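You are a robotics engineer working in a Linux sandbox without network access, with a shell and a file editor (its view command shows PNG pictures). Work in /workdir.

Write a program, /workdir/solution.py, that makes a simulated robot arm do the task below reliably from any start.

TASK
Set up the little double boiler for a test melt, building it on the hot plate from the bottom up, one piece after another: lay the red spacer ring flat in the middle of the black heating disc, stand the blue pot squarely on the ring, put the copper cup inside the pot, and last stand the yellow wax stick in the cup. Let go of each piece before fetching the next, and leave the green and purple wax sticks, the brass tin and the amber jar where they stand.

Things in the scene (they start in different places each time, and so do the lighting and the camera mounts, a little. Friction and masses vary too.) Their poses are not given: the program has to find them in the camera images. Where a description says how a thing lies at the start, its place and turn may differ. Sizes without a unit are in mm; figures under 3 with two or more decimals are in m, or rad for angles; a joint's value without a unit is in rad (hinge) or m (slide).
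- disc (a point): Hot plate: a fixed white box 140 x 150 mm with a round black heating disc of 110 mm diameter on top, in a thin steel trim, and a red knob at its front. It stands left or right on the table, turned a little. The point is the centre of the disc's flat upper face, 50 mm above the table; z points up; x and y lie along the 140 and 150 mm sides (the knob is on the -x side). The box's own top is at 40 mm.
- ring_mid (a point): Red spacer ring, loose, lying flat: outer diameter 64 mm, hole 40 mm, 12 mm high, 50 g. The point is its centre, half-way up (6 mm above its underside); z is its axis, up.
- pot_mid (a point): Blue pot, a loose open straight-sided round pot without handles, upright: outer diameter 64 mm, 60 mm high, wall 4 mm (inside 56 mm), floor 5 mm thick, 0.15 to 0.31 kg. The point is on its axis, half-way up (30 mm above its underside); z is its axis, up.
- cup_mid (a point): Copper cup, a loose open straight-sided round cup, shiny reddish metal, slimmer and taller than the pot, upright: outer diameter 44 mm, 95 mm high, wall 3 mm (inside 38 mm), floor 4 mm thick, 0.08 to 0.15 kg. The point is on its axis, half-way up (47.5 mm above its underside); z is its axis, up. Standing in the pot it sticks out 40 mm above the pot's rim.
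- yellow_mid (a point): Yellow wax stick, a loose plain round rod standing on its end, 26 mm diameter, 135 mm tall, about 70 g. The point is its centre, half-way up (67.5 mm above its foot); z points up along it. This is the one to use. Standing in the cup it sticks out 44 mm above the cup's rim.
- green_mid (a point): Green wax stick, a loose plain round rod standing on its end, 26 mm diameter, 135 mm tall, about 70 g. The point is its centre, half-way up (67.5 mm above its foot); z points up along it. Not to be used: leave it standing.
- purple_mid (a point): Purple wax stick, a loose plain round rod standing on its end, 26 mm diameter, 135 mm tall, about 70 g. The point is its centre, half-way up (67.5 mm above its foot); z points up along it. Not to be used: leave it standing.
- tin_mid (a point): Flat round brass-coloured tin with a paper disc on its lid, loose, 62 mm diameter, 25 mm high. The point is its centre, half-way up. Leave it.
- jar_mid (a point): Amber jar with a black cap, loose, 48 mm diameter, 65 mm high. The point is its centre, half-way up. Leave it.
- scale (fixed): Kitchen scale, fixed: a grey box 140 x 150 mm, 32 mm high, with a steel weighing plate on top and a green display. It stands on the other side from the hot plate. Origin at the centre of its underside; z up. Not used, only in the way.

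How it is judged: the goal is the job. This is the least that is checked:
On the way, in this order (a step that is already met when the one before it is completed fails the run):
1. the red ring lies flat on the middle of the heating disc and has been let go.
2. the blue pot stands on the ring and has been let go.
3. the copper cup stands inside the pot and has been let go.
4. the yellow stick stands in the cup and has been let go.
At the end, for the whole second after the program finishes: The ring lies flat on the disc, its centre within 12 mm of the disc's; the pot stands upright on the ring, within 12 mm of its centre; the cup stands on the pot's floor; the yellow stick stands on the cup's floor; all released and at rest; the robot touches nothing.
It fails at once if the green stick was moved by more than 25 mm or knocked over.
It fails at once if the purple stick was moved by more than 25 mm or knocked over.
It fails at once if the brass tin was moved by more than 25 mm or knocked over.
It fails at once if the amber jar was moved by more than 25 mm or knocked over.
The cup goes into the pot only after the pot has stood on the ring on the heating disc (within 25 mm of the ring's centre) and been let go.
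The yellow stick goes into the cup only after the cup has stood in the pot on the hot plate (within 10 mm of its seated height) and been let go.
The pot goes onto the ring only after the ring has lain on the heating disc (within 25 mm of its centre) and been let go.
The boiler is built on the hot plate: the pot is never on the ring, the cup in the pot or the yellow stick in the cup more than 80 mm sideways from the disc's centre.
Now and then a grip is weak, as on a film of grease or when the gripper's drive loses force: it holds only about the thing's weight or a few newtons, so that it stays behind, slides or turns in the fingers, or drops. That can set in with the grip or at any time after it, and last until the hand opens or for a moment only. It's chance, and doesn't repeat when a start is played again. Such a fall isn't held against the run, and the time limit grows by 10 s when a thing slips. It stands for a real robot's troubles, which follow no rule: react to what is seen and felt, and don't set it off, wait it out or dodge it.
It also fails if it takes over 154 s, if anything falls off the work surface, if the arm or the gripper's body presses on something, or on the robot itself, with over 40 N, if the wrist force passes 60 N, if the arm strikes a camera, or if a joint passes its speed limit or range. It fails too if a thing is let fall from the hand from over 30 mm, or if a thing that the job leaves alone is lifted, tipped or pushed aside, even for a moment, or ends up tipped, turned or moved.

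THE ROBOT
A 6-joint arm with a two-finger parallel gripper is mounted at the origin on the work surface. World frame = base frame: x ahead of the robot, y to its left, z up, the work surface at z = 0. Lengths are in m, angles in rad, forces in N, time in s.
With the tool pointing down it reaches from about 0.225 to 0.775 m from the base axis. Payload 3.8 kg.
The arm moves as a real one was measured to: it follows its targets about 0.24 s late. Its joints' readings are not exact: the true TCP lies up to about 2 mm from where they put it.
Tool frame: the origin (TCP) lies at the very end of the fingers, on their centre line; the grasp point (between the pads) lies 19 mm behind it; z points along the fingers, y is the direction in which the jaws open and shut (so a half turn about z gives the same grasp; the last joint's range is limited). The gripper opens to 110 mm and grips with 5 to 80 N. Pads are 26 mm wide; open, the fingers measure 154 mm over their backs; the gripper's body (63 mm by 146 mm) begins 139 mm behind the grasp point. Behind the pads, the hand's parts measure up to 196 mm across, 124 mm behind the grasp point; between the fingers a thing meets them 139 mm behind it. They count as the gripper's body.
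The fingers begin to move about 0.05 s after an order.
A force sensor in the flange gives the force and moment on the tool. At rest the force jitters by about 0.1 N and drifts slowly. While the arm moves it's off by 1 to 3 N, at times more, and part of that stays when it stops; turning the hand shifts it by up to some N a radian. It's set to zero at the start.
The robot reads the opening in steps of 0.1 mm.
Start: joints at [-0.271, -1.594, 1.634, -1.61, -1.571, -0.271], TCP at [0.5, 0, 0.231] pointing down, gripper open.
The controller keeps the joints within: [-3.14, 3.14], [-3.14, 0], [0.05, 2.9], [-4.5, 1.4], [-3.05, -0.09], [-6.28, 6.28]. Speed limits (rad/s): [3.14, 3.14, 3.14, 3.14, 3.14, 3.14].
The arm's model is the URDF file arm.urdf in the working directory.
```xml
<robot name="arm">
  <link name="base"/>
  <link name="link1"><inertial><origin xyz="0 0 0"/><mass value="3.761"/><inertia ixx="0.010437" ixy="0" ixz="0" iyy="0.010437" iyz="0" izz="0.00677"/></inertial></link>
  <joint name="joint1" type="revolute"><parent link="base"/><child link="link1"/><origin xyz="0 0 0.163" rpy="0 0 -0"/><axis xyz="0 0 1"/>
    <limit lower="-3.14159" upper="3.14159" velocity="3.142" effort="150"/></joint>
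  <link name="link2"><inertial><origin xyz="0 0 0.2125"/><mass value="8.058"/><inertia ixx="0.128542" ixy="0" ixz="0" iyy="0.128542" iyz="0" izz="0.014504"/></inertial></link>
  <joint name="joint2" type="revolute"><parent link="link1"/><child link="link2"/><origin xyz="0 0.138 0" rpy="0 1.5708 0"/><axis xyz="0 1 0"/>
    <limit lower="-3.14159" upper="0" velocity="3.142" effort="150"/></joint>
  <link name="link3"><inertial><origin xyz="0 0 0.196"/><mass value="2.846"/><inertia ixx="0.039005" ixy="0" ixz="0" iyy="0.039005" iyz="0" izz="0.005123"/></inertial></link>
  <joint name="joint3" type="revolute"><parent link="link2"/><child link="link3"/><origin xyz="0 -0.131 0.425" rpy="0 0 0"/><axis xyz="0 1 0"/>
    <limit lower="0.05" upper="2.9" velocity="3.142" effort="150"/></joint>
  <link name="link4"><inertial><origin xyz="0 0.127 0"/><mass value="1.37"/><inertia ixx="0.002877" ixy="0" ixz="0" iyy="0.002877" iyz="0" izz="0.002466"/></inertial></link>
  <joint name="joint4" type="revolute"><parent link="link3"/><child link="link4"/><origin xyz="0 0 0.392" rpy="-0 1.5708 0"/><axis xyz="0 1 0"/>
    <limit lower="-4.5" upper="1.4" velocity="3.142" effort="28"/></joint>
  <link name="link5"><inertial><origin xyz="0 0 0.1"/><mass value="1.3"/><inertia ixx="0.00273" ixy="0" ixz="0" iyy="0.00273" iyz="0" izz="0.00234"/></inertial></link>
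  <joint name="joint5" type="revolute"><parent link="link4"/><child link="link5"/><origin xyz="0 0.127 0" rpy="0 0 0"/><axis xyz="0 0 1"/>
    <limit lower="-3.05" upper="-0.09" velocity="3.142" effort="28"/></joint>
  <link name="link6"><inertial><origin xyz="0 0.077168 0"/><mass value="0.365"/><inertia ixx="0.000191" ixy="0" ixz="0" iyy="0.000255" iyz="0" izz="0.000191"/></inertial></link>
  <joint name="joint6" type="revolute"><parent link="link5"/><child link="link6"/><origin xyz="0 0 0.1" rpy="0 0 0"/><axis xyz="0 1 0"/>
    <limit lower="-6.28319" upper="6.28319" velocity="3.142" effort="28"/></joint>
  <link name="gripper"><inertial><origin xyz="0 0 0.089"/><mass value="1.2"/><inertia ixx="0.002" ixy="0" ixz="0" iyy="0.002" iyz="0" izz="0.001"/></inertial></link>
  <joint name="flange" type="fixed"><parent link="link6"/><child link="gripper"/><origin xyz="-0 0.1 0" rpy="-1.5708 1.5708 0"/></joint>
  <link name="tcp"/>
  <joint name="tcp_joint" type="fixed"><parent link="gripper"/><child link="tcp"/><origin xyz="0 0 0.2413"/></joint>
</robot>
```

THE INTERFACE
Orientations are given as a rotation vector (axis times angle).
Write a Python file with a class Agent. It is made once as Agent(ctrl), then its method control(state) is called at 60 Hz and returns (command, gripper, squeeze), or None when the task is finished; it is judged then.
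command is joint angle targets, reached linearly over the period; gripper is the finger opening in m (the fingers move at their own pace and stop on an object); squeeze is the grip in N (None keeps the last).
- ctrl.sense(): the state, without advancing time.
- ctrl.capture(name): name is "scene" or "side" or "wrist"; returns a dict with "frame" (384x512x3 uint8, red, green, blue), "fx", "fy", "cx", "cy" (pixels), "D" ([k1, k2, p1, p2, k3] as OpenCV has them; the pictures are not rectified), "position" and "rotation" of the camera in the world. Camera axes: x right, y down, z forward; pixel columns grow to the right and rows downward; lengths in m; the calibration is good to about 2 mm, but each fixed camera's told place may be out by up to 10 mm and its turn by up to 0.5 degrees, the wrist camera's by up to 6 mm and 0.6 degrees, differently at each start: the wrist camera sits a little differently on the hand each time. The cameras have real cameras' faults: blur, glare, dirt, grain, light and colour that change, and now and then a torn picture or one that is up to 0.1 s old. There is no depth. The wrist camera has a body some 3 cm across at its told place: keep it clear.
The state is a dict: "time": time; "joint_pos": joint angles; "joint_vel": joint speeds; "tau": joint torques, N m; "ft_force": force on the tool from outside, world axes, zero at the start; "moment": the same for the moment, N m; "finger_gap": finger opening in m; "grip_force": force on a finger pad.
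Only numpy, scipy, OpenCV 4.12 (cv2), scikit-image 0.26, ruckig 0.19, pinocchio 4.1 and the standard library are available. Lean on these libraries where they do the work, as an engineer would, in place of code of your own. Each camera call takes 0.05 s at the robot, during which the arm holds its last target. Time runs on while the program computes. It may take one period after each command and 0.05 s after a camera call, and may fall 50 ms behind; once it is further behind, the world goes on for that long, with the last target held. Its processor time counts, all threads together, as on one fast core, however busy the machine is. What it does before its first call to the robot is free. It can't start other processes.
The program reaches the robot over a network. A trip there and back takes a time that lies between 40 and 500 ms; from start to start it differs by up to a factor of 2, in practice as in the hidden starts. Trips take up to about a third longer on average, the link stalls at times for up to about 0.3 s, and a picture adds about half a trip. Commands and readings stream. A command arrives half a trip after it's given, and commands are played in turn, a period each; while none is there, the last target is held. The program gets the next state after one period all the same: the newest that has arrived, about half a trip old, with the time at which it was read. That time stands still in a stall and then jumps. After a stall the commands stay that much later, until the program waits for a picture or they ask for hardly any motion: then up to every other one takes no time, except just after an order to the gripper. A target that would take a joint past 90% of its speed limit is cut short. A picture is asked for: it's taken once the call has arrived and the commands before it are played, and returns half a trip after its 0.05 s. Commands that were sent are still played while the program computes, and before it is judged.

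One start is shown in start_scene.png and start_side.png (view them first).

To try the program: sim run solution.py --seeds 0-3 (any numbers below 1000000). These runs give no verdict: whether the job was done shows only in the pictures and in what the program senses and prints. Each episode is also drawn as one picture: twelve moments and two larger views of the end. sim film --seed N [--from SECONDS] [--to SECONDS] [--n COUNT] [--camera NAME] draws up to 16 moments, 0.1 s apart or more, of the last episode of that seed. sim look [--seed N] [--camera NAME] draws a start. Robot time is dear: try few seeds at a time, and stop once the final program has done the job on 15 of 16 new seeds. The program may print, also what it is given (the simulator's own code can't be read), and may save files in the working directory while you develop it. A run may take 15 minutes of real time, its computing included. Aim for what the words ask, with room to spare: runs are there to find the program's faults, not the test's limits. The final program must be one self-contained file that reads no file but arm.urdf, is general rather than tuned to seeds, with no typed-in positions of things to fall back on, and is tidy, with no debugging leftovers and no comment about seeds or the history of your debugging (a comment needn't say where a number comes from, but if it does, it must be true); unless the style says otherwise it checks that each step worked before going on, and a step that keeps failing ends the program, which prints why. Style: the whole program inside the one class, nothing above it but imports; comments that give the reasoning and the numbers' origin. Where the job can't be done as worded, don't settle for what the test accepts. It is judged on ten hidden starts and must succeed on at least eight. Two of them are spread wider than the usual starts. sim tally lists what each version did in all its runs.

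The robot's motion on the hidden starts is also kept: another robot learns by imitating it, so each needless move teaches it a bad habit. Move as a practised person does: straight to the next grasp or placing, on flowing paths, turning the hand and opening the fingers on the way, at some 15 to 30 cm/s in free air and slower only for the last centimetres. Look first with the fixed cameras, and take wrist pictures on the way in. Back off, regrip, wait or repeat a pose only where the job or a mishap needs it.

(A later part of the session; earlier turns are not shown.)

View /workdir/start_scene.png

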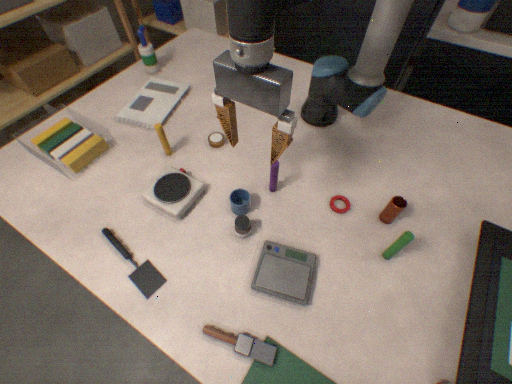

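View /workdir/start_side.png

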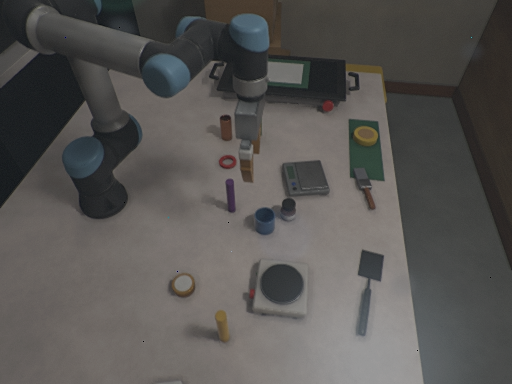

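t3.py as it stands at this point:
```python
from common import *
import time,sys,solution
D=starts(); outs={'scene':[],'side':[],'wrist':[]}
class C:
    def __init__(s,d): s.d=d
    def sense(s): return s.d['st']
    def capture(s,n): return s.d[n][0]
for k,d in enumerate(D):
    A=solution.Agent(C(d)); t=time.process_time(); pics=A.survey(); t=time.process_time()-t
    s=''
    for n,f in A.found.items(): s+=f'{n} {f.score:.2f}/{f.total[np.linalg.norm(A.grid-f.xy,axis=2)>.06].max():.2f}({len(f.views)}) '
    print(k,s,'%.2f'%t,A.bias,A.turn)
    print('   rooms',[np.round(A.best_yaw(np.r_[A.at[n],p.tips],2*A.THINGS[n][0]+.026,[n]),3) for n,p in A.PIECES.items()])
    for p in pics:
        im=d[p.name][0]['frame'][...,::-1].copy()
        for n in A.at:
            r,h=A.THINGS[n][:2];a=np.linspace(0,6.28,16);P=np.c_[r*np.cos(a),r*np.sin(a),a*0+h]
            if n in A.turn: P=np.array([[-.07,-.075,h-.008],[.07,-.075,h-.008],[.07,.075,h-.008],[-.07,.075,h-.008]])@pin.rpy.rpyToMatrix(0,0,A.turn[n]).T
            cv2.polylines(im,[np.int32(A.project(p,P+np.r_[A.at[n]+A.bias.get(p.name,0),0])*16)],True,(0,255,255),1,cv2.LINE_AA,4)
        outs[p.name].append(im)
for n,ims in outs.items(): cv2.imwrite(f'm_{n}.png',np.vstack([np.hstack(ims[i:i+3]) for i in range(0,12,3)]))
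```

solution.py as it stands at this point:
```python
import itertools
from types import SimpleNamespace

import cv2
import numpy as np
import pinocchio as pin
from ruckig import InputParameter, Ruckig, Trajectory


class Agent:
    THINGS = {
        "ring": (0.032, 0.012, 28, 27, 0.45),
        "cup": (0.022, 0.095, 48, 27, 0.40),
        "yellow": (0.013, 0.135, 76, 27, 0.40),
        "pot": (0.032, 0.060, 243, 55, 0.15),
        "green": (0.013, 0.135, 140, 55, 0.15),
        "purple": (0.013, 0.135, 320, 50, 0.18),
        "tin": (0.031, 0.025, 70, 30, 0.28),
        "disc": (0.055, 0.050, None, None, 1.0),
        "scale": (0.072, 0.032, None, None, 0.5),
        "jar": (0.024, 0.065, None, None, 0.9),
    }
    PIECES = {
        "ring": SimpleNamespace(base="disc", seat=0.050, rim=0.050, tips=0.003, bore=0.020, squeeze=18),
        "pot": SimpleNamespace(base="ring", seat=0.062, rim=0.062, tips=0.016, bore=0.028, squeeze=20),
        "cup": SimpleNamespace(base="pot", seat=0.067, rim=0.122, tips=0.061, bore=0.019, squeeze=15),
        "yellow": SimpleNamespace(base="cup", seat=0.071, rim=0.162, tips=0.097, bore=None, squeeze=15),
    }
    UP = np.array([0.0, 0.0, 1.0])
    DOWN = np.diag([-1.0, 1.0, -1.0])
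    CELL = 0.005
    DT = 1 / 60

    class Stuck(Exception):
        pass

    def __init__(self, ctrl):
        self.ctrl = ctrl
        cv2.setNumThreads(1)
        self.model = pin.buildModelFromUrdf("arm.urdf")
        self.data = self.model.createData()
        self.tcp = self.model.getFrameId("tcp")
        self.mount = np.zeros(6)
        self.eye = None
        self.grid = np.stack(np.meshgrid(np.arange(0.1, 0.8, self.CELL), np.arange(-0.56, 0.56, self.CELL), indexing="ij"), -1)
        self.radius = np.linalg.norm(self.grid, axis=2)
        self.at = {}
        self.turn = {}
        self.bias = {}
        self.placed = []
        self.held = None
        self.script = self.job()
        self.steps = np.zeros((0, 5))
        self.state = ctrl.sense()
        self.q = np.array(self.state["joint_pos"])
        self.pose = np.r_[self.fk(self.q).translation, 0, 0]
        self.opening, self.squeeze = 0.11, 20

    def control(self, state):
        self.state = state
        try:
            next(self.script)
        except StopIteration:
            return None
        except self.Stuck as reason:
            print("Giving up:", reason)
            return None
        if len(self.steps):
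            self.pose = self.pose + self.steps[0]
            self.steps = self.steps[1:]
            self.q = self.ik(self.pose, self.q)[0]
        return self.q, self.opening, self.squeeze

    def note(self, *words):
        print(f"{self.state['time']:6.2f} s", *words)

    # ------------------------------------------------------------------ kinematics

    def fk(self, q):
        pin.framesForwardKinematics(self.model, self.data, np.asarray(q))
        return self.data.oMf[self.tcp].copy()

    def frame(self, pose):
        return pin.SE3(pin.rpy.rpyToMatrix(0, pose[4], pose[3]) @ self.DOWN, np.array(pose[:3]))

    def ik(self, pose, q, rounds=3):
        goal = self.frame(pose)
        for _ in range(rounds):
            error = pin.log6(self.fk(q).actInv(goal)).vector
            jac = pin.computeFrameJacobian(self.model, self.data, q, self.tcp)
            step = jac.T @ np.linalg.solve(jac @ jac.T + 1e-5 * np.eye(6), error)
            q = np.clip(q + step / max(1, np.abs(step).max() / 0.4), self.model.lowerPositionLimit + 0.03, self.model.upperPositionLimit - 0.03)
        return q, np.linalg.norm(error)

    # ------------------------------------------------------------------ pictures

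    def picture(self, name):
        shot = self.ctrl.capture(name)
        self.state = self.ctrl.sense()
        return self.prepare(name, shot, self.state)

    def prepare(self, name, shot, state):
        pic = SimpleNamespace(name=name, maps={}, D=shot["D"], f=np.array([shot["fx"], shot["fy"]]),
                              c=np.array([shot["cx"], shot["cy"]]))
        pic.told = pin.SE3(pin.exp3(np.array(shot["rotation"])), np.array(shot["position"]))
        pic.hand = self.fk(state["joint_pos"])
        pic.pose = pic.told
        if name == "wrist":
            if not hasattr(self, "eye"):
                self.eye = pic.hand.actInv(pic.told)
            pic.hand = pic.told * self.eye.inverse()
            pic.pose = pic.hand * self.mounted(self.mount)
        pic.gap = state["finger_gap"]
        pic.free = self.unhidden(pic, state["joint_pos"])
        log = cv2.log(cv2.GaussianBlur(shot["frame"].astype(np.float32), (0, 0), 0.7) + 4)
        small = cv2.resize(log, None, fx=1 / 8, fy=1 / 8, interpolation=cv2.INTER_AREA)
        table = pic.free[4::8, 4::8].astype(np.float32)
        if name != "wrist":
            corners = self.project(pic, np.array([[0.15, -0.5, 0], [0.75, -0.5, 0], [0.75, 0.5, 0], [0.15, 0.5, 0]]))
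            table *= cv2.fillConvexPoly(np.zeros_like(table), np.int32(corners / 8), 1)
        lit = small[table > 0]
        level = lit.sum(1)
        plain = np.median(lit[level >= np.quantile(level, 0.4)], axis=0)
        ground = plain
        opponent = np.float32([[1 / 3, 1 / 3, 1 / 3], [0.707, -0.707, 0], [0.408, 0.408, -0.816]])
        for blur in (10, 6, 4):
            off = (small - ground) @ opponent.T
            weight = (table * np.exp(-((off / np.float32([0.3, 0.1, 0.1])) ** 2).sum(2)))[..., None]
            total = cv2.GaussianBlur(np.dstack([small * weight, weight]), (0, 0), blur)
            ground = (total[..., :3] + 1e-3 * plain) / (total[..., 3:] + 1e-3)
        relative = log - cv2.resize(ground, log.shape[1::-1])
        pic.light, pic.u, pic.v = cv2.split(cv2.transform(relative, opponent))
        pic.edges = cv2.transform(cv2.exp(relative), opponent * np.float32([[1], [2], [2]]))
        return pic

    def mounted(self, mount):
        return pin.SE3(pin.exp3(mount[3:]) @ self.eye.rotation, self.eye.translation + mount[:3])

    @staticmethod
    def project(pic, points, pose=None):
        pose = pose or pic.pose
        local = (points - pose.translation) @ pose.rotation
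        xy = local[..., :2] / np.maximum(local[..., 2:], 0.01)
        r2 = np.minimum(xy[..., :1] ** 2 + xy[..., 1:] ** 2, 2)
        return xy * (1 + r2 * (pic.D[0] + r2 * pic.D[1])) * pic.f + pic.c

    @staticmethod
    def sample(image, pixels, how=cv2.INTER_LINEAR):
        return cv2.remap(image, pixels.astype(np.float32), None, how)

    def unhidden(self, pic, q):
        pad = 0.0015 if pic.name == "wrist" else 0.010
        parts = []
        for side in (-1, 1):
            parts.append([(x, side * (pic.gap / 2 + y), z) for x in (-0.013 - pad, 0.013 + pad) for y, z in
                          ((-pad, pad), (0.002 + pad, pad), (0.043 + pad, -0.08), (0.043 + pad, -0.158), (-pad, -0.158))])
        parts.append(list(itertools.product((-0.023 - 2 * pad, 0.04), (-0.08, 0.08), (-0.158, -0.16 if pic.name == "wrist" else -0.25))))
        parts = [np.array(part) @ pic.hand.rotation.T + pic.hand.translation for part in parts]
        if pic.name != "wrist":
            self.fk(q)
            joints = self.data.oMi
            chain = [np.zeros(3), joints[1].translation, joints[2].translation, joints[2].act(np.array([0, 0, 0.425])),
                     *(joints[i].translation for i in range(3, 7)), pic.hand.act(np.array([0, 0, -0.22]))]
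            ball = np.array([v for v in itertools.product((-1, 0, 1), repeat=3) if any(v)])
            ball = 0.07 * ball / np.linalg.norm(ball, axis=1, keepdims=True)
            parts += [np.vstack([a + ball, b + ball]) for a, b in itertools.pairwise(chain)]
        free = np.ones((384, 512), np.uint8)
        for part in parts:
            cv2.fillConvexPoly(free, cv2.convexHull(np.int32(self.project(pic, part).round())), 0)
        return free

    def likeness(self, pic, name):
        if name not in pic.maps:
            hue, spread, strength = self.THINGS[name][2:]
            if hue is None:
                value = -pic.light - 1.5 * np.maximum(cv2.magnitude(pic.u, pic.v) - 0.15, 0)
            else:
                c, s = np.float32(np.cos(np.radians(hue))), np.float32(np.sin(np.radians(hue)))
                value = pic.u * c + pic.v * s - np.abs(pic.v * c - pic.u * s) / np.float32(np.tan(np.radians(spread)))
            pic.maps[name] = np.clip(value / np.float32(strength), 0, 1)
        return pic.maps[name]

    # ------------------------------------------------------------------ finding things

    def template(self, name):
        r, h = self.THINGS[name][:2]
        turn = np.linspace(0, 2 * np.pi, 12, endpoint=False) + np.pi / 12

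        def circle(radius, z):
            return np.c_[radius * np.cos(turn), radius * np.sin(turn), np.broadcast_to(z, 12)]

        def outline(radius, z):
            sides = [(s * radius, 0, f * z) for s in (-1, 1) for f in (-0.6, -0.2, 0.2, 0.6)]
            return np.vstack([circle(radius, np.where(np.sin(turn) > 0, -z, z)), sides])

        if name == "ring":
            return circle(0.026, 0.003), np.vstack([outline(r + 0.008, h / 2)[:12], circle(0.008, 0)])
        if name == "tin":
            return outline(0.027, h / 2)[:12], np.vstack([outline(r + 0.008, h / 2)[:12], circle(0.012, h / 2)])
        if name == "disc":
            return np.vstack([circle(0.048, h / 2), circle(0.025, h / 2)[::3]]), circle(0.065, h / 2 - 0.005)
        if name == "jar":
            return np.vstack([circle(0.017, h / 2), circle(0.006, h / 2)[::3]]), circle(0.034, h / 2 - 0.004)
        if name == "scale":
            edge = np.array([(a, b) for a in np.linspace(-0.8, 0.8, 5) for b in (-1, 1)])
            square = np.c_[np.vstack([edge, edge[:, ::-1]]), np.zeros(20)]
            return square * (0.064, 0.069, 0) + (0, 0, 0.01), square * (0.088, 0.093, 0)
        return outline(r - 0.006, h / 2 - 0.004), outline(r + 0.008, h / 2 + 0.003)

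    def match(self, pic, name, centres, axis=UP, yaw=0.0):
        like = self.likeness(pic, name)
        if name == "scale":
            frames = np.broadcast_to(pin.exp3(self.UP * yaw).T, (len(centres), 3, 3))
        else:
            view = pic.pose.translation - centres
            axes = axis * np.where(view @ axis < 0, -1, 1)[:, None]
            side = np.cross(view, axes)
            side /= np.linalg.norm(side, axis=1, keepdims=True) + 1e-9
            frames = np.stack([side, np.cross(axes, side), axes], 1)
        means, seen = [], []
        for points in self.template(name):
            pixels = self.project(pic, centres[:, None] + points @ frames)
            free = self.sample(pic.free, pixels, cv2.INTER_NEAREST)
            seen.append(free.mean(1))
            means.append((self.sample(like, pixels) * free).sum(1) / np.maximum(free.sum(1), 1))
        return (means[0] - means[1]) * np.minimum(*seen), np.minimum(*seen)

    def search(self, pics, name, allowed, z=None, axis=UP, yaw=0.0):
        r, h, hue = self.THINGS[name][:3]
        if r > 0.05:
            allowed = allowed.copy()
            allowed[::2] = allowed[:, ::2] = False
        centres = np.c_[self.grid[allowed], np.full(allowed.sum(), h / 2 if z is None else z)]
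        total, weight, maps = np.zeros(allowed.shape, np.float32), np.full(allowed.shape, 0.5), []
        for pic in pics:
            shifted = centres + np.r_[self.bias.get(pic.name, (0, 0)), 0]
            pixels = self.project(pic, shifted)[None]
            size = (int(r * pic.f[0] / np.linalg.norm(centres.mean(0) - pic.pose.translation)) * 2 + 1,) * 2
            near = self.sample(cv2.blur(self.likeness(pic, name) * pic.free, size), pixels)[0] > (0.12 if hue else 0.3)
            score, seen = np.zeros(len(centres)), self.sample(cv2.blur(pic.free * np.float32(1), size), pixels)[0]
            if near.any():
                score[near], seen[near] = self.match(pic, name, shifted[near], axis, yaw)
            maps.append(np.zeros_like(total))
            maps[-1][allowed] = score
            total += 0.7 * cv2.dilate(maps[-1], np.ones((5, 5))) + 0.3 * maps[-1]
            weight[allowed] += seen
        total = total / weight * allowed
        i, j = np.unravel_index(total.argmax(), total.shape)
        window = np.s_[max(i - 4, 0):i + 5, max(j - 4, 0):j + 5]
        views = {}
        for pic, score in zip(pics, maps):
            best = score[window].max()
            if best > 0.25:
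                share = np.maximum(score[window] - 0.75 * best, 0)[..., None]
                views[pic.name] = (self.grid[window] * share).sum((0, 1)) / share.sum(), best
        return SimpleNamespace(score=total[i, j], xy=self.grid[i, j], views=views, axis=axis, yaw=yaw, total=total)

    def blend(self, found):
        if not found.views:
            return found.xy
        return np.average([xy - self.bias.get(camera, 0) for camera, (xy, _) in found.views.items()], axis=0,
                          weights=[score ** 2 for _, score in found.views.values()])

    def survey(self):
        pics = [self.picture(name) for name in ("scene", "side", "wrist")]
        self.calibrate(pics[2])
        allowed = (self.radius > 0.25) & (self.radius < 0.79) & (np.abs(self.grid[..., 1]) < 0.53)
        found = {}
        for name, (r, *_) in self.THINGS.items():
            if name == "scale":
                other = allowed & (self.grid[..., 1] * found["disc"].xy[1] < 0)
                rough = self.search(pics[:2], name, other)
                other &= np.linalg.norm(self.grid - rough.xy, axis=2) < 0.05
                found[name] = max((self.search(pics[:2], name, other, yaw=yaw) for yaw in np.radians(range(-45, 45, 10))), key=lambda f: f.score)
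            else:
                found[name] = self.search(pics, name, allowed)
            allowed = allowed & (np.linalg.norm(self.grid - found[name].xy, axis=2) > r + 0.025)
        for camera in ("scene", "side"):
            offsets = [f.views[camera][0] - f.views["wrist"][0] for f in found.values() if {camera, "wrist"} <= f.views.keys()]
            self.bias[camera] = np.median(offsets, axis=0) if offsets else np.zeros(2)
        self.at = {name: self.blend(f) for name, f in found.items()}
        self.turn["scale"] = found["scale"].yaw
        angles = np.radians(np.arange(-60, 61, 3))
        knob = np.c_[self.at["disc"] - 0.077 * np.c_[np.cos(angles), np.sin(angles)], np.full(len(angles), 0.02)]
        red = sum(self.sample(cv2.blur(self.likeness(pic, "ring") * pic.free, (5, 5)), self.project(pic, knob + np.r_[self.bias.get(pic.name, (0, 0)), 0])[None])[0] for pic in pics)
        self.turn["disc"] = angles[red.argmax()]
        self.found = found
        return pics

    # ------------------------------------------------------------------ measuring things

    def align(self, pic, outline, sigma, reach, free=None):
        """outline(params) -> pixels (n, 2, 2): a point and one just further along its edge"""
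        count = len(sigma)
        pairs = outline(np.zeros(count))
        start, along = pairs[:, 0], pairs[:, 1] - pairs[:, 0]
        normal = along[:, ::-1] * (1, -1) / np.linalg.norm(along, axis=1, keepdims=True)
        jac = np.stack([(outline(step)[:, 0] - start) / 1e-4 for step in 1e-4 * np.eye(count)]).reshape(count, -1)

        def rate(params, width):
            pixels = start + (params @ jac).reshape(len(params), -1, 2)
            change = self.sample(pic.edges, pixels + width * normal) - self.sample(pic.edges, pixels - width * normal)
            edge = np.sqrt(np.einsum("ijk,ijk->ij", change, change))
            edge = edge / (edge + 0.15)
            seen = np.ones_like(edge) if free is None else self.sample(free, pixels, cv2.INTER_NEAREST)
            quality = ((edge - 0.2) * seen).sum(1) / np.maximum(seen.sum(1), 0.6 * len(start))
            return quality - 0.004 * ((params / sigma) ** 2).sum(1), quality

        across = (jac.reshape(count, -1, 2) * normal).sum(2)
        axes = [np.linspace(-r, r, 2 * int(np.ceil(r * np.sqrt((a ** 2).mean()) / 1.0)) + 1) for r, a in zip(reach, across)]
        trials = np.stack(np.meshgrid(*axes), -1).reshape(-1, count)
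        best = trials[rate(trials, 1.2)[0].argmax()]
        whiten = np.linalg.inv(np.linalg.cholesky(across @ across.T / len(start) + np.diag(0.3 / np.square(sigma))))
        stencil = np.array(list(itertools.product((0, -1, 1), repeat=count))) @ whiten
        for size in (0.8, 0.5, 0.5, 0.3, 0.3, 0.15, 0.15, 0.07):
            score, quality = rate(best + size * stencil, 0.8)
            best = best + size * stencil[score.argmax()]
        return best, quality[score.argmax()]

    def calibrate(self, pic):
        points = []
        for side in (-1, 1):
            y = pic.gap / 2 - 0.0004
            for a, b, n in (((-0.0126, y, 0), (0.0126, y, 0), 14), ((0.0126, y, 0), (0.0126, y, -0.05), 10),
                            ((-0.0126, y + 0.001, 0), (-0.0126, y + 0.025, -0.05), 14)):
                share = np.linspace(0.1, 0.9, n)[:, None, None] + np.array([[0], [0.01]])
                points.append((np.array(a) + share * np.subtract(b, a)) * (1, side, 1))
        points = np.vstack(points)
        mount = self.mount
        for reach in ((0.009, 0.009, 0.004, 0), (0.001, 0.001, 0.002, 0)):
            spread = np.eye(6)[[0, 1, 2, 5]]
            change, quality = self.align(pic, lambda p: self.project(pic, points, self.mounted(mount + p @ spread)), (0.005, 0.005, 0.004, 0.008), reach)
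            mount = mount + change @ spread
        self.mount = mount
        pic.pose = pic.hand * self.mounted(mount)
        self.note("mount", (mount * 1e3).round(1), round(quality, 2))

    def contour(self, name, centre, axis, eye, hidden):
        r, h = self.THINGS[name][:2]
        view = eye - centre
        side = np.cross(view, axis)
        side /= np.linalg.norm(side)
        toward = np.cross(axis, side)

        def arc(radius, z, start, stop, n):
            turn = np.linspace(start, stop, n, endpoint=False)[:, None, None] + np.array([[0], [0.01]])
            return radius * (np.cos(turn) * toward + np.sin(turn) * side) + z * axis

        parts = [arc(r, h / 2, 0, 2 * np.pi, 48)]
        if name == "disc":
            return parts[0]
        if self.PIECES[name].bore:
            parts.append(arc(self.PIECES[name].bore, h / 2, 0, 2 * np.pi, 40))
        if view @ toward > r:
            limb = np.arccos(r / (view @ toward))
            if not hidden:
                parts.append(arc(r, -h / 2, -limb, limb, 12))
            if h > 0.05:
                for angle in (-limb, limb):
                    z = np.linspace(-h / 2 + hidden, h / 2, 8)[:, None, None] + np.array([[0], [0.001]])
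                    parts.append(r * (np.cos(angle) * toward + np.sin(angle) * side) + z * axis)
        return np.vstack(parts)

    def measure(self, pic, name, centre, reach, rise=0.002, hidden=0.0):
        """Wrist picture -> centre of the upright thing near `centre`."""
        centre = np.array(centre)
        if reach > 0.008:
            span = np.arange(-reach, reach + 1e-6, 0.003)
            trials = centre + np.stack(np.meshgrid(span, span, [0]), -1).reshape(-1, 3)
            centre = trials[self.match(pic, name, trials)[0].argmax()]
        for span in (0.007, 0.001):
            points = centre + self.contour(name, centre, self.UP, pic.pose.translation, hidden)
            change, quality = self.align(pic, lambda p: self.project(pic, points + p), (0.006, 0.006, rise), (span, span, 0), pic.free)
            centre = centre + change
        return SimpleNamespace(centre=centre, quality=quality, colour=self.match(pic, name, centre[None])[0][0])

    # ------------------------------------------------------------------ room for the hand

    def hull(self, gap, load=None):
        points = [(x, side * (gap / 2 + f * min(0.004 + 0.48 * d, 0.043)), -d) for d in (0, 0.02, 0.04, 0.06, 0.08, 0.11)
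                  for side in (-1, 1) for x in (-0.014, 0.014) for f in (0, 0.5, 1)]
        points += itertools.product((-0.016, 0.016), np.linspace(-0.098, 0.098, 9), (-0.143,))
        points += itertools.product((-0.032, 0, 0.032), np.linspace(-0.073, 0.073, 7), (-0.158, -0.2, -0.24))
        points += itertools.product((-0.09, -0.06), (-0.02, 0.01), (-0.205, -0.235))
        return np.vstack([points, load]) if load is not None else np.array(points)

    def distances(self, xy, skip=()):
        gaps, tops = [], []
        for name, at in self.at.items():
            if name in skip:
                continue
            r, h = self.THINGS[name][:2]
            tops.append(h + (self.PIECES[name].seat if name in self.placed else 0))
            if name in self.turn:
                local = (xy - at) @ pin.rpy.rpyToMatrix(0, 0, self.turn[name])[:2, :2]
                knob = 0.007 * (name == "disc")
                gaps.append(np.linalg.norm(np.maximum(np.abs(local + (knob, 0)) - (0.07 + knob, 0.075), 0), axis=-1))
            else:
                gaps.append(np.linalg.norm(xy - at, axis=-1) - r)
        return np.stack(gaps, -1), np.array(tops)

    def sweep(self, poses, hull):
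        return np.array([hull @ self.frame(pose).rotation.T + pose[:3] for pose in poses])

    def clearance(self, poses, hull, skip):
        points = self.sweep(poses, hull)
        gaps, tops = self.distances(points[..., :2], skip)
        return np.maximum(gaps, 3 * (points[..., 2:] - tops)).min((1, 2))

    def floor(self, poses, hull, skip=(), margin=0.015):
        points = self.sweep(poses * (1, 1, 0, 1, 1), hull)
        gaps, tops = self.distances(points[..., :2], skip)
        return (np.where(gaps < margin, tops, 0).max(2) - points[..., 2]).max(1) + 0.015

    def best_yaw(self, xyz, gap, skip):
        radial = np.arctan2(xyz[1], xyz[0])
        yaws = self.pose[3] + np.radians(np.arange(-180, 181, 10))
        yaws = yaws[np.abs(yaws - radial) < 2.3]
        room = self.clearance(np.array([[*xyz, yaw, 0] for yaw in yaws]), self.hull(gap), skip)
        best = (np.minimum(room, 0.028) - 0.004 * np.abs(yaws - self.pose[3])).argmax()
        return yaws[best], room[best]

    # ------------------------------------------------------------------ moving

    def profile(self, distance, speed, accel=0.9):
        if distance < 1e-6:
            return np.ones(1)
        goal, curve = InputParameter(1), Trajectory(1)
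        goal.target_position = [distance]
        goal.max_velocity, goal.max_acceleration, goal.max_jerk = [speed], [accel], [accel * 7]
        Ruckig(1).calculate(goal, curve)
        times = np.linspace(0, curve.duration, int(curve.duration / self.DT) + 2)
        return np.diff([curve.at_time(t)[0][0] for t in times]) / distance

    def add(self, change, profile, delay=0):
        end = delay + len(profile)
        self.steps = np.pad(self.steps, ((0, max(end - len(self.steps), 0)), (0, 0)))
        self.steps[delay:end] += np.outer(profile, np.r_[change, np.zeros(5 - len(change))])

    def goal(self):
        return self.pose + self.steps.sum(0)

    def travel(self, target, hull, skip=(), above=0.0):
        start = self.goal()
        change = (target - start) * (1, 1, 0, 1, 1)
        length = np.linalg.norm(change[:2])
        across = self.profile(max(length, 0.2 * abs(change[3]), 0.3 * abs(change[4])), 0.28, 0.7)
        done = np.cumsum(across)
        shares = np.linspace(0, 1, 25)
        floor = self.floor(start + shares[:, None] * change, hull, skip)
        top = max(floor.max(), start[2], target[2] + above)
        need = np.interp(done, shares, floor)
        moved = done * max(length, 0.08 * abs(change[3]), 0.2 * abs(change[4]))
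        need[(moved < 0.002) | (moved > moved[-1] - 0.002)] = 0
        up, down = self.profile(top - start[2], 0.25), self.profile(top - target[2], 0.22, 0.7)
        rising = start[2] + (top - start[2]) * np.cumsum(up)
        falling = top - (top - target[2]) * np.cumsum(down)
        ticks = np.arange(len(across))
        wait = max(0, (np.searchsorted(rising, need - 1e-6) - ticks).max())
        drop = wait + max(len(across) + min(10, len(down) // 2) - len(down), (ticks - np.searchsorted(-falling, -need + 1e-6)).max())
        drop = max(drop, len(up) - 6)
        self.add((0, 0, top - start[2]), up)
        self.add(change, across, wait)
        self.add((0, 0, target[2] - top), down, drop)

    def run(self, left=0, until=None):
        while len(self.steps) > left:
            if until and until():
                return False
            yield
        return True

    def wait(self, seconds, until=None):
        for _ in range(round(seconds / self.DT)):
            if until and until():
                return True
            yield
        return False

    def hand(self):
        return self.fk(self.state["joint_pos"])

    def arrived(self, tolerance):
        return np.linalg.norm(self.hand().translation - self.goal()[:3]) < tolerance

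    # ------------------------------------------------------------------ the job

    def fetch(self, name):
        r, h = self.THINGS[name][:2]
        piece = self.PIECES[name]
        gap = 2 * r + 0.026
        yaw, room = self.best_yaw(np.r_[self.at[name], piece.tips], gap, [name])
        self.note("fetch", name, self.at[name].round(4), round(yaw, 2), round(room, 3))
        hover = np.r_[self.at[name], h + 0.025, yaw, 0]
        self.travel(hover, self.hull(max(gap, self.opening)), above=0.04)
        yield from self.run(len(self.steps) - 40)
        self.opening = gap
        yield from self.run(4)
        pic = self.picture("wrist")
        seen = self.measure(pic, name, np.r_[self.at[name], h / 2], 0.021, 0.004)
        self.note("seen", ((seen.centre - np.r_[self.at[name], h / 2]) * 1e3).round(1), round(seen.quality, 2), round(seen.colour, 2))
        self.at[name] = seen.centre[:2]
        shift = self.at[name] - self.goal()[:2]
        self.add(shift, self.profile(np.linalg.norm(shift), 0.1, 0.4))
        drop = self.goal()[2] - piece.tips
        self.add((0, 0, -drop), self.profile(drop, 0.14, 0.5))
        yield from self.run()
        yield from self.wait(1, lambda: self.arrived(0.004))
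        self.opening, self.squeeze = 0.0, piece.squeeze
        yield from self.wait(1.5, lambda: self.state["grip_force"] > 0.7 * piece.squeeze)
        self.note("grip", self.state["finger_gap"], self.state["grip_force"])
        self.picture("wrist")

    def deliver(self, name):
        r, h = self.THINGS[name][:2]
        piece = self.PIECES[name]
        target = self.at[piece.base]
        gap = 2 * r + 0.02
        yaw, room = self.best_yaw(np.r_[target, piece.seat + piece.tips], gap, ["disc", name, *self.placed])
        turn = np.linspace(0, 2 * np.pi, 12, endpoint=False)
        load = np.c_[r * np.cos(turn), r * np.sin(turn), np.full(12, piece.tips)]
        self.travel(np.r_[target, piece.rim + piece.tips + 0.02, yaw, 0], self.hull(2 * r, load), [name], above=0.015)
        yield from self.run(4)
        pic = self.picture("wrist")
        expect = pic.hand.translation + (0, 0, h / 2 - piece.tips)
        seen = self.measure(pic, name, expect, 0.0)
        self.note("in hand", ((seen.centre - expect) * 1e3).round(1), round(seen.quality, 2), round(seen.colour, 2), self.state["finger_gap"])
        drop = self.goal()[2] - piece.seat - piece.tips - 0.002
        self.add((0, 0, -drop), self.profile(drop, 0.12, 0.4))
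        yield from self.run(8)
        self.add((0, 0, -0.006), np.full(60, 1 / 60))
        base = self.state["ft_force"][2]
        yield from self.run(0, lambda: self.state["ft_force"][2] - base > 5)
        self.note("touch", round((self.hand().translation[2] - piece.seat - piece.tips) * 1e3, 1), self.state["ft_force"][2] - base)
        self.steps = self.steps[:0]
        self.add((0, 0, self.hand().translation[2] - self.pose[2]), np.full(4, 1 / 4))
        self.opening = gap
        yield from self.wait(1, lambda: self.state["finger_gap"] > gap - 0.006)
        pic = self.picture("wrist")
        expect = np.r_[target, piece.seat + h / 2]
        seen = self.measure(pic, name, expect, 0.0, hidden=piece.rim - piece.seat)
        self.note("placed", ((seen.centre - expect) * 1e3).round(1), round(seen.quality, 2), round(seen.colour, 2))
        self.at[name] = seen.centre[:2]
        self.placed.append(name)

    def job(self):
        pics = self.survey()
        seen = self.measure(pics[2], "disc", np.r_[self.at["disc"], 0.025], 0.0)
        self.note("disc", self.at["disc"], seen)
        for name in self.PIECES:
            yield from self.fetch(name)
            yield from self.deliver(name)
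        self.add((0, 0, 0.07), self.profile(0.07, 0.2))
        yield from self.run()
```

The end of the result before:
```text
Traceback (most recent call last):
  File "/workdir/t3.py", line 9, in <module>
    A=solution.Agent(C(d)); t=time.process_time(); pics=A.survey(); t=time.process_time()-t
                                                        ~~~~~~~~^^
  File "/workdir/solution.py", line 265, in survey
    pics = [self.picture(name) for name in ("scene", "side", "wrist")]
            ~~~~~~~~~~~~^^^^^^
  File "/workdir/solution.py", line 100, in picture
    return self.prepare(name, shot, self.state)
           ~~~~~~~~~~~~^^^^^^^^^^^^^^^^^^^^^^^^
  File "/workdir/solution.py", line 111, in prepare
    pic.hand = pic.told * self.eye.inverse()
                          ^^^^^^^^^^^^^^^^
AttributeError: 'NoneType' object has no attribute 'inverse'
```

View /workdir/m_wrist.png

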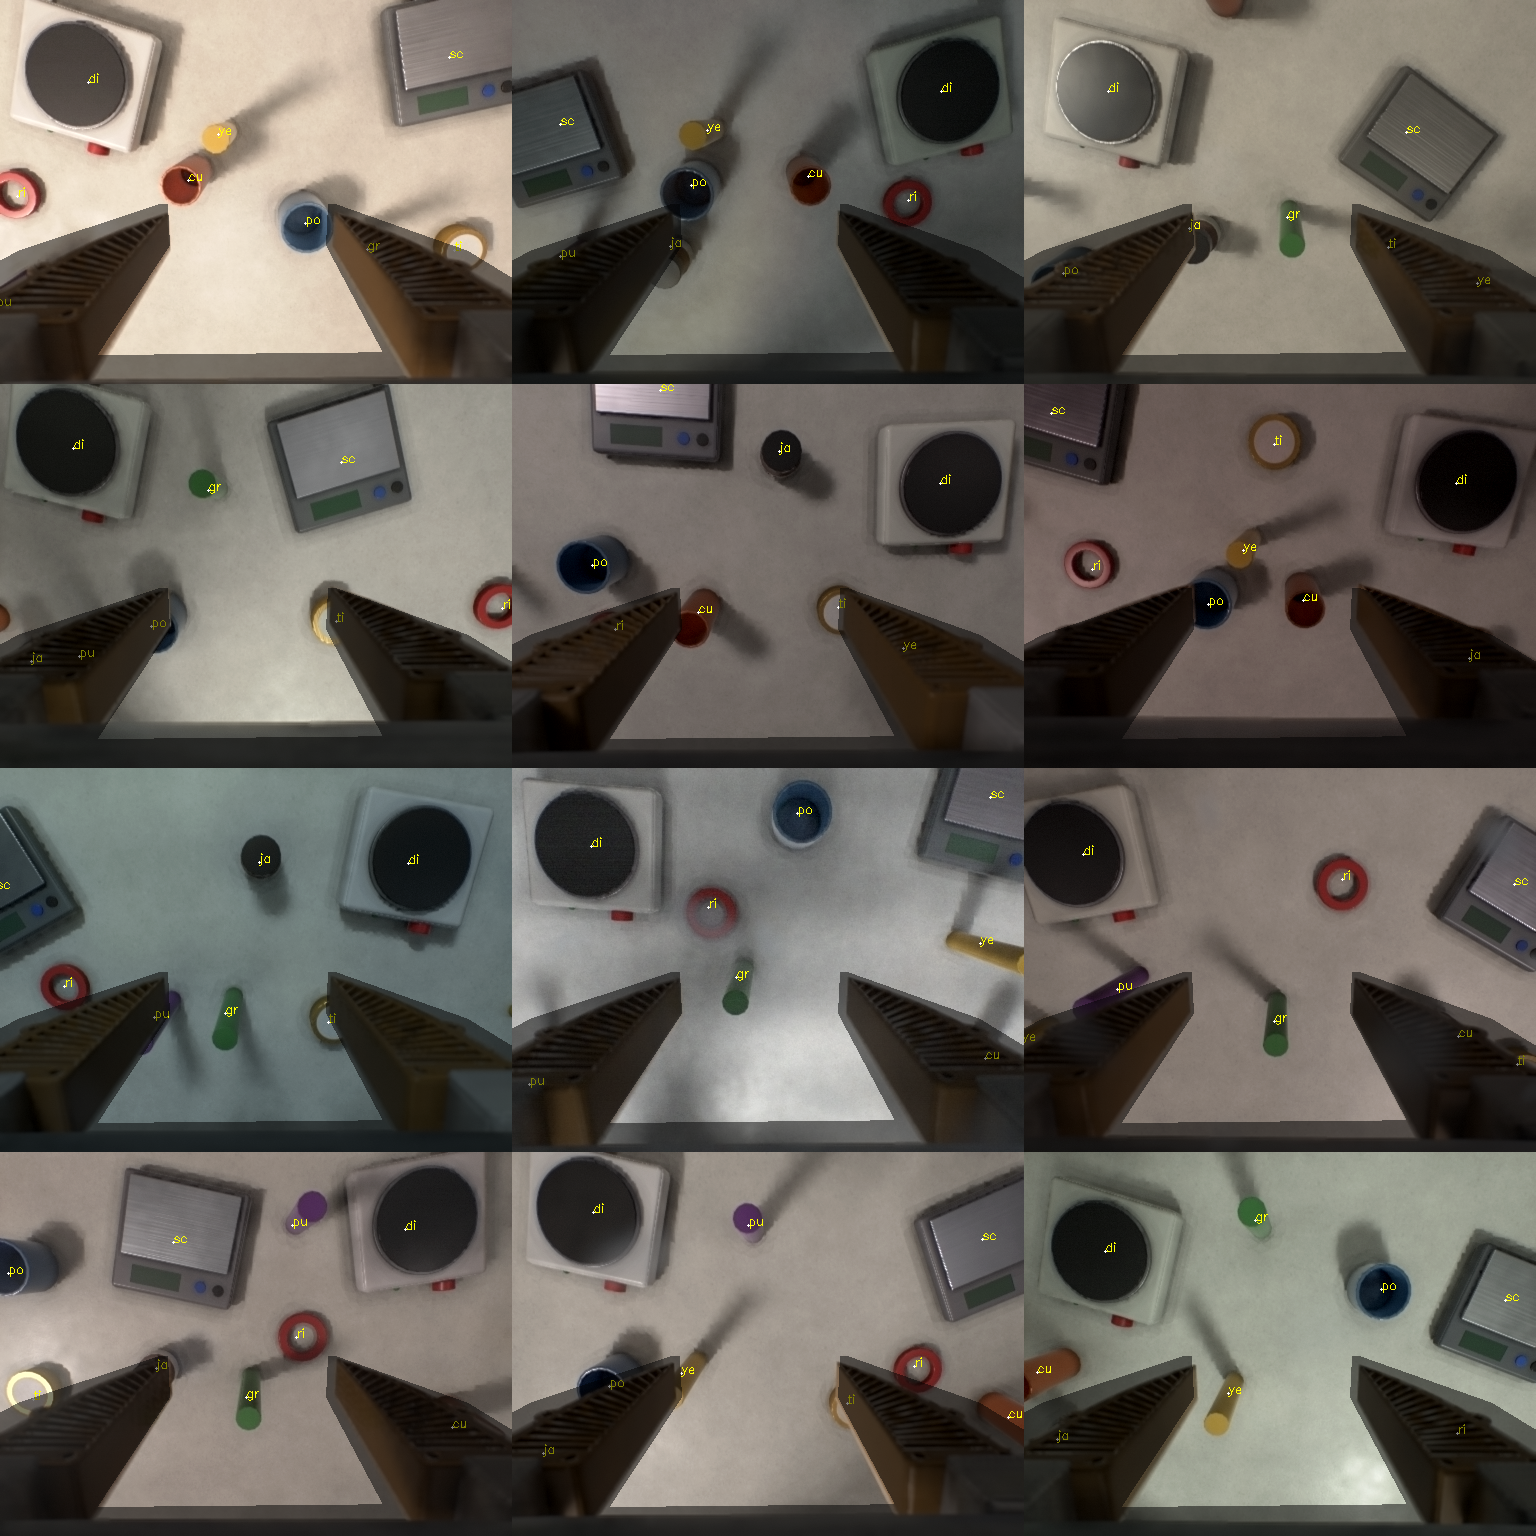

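```bash
cd /workdir; sed -i 's/if not hasattr(self, "eye"):/if self.eye is None:/; s/^        self.mount = mount$/        self.mount = mount/' solution.py; python - <<'E'
s=open('solution.py').read()
s=s.replace("""        pic.pose = pic.hand * self.mounted(mount)
""","""        pic.pose = pic.hand * self.mounted(mount)
        pic.free = self.unhidden(pic, self.q)
""")
open('solution.py','w').write(s)
E
python t3.py
```

View /workdir/m_wrist.png

```text
  0.00 s mount [-2.3  2.4  3.1  0.   0.   4.7] 0.38
0 ring 0.62/0.10(2) cup 0.73/0.10(3) yellow 0.77/0.14(3) pot 0.78/0.18(3) green 0.61/0.13(2) purple 0.67/0.19(2) tin 0.62/0.11(3) disc 0.77/0.15(3) scale 0.58/0.00(2) jar 0.61/0.25(2)  2.56 {'scene': array([-0.0089, -0.0053]), 'side': array([-0.0019, -0.    ])} {'scale': np.float64(0.2617993877991494), 'disc': np.float64(-0.05235987755982989)}
   rooms [array([0.   , 0.049]), array([0.524, 0.031]), array([-0.175,  0.03 ]), array([-0.524,  0.031])]
  0.00 s mount [-1.  -2.8  2.3  0.   0.   1.5] 0.32
1 ring 0.78/0.12(3) cup 0.74/0.11(3) yellow 0.73/0.14(3) pot 0.73/0.14(3) green 0.35/0.19(1) purple 0.69/0.15(2) tin 0.52/0.13(2) disc 0.73/0.24(3) scale 0.51/0.00(2) jar 0.58/0.19(3)  1.45 {'scene': array([0.0094, 0.006 ]), 'side': array([ 0.0047, -0.007 ])} {'scale': np.float64(0.2617993877991494), 'disc': np.float64(0.5235987755982988)}
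   rooms [array([0.   , 0.037]), array([0.349, 0.031]), array([0.  , 0.04]), array([0.   , 0.066])]
  0.00 s mount [-3.5  2.9 -1.3  0.   0.  -1.7] 0.35
2 ring 0.64/0.09(2) cup 0.65/0.19(2) yellow 0.66/0.22(2) pot 0.50/0.16(2) green 0.74/0.18(3) purple 0.32/0.14(1) tin 0.57/0.19(2) disc 0.41/0.15(2) scale 0.57/0.00(2) jar 0.55/0.27(3)  0.81 {'scene': array([0.0011, 0.0122]), 'side': array([0.0027, 0.0059])} {'scale': np.float64(-0.6108652381980153), 'disc': np.float64(0.05235987755982989)}
   rooms [array([0.   , 0.048]), array([0.   , 0.093]), array([0.   , 0.035]), array([0.  , 0.18])]
  0.00 s mount [ 1.6  0.8 -4.5  0.   0.  11.2] 0.36
3 ring 0.83/0.13(3) cup 0.60/0.16(1) yellow 0.69/0.20(2) pot 0.40/0.15(2) green 0.76/0.27(3) purple 0.59/0.16(2) tin 0.60/0.10(3) disc 0.70/0.15(3) scale 0.68/0.00(2) jar 0.52/0.25(2)  0.79 {'scene': array([-0.0085, -0.005 ]), 'side': array([-0.004 , -0.0035])} {'scale': np.float64(0.2617993877991494), 'disc': np.float64(0.05235987755982989)}
   rooms [array([0.   , 0.033]), array([-0.524,  0.034]), array([0.349, 0.028]), array([0.   , 0.233])]
  0.00 s mount [ 0.9  0.3  3.2  0.   0.  12.9] 0.37
4 ring 0.71/0.15(2) cup 0.76/0.13(3) yellow 0.78/0.16(2) pot 0.72/0.13(3) green 0.59/0.14(2) purple 0.76/0.20(2) tin 0.55/0.15(3) disc 0.76/0.15(3) scale 0.51/0.00(2) jar 0.59/0.25(3)  0.73 {'scene': array([0.0051, 0.0013]), 'side': array([ 0.0086, -0.0022])} {'scale': np.float64(-0.08726646259971647), 'disc': np.float64(0.3141592653589793)}
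   rooms [array([0.   , 0.028]), array([0.   , 0.042]), array([0.   , 0.063]), array([0.   , 0.141])]
  0.00 s mount [ 5.3  3.3 -2.   0.   0.  -2.4] 0.43
5 ring 0.64/0.10(2) cup 0.70/0.11(3) yellow 0.69/0.19(3) pot 0.66/0.09(3) green 0.69/0.25(2) purple 0.53/0.15(1) tin 0.70/0.11(3) disc 0.68/0.25(3) scale 0.68/0.00(2) jar 0.51/0.27(2)  0.75 {'scene': array([ 0.0029, -0.002 ]), 'side': array([0.    , 0.0049])} {'scale': np.float64(-0.2617993877991494), 'disc': np.float64(0.15707963267948966)}
   rooms [array([0.   , 0.056]), array([-0.524,  0.033]), array([0.   , 0.037]), array([0.   , 0.041])]
  0.00 s mount [-0.3 -0.6  2.   0.   0.   9. ] 0.31
6 ring 0.75/0.18(2) cup 0.51/0.17(1) yellow 0.75/0.21(2) pot 0.72/0.17(2) green 0.80/0.13(3) purple 0.71/0.18(2) tin 0.52/0.18(3) disc 0.73/0.22(3) scale 0.68/0.00(2) jar 0.68/0.23(3)  0.76 {'scene': array([-0.0038,  0.0047]), 'side': array([-0.0004,  0.0061])} {'scale': np.float64(0.4363323129985824), 'disc': np.float64(0.10471975511965978)}
   rooms [array([0.   , 0.033]), array([0.   , 0.031]), array([0.   , 0.087]), array([0.   , 0.125])]
  0.00 s mount [0.6 2.6 5.  0.  0.  3.8] 0.39
7 ring 0.70/0.10(3) cup 0.59/0.12(2) yellow 0.75/0.30(3) pot 0.74/0.18(3) green 0.64/0.14(3) purple 0.33/0.11(2) tin 0.48/0.15(2) disc 0.71/0.14(3) scale 0.65/0.00(2) jar 0.61/0.18(2)  0.84 {'scene': array([0.0061, 0.0018]), 'side': array([0.0069, 0.0095])} {'scale': np.float64(-0.2617993877991494), 'disc': np.float64(0.20943951023931956)}
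   rooms [array([0.698, 0.028]), array([0.   , 0.076]), array([0.   , 0.125]), array([0.   , 0.116])]
  0.00 s mount [-0.7  0.4  1.5  0.   0.  -9. ] 0.43
8 ring 0.72/0.10(3) cup 0.64/0.15(2) yellow 0.70/0.26(1) pot 0.54/0.14(1) green 0.83/0.12(3) purple 0.72/0.17(2) tin 0.39/0.15(2) disc 0.70/0.15(3) scale 0.54/0.00(2) jar 0.49/0.30(2)  0.69 {'scene': array([0.0116, 0.0001]), 'side': array([-0.0005, -0.0106])} {'scale': np.float64(-0.4363323129985824), 'disc': np.float64(0.47123889803846897)}
   rooms [array([0.   , 0.052]), array([0.   , 0.061]), array([0.   , 0.102]), array([0.   , 0.079])]
  0.00 s mount [1.2 3.7 1.9 0.  0.  5.8] 0.35
9 ring 0.70/0.08(3) cup 0.59/0.13(2) yellow 0.71/0.20(2) pot 0.61/0.17(3) green 0.62/0.12(3) purple 0.78/0.12(3) tin 0.28/0.09(1) disc 0.70/0.13(3) scale 0.60/0.00(2) jar 0.43/0.26(1)  0.72 {'scene': array([-0.0028,  0.007 ]), 'side': array([-0.0057,  0.0079])} {'scale': np.float64(-0.2617993877991494), 'disc': np.float64(0.47123889803846897)}
   rooms [array([0.  , 0.03]), array([0.   , 0.053]), array([0.   , 0.079]), array([0.   , 0.083])]
  0.00 s mount [-2.3 -3.7 -2.   0.   0.  14.3] 0.32
10 ring 0.61/0.14(3) cup 0.53/0.15(3) yellow 0.69/0.13(2) pot 0.64/0.14(2) green 0.29/0.11(1) purple 0.72/0.12(3) tin 0.52/0.10(2) disc 0.69/0.16(3) scale 0.61/0.00(2) jar 0.44/0.27(2)  0.91 {'scene': array([0.0006, 0.0081]), 'side': array([-0.003 ,  0.0156])} {'scale': np.float64(0.4363323129985824), 'disc': np.float64(0.05235987755982989)}
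   rooms [array([-1.047,  0.036]), array([-0.349,  0.033]), array([0.   , 0.118]), array([0.   , 0.111])]
  0.00 s mount [-3.6  4.3 -1.7  0.   0.  -4.8] 0.45
11 ring 0.39/0.10(1) cup 0.69/0.18(2) yellow 0.74/0.14(3) pot 0.69/0.17(3) green 0.77/0.15(3) purple 0.64/0.20(2) tin 0.47/0.12(1) disc 0.67/0.21(3) scale 0.54/0.00(2) jar 0.40/0.29(2)  0.83 {'scene': array([-0.0019, -0.0026]), 'side': array([0.0009, 0.0081])} {'scale': np.float64(-0.2617993877991494), 'disc': np.float64(0.0)}
   rooms [array([0.   , 0.088]), array([0.   , 0.037]), array([0.   , 0.048]), array([0.   , 0.141])]
```

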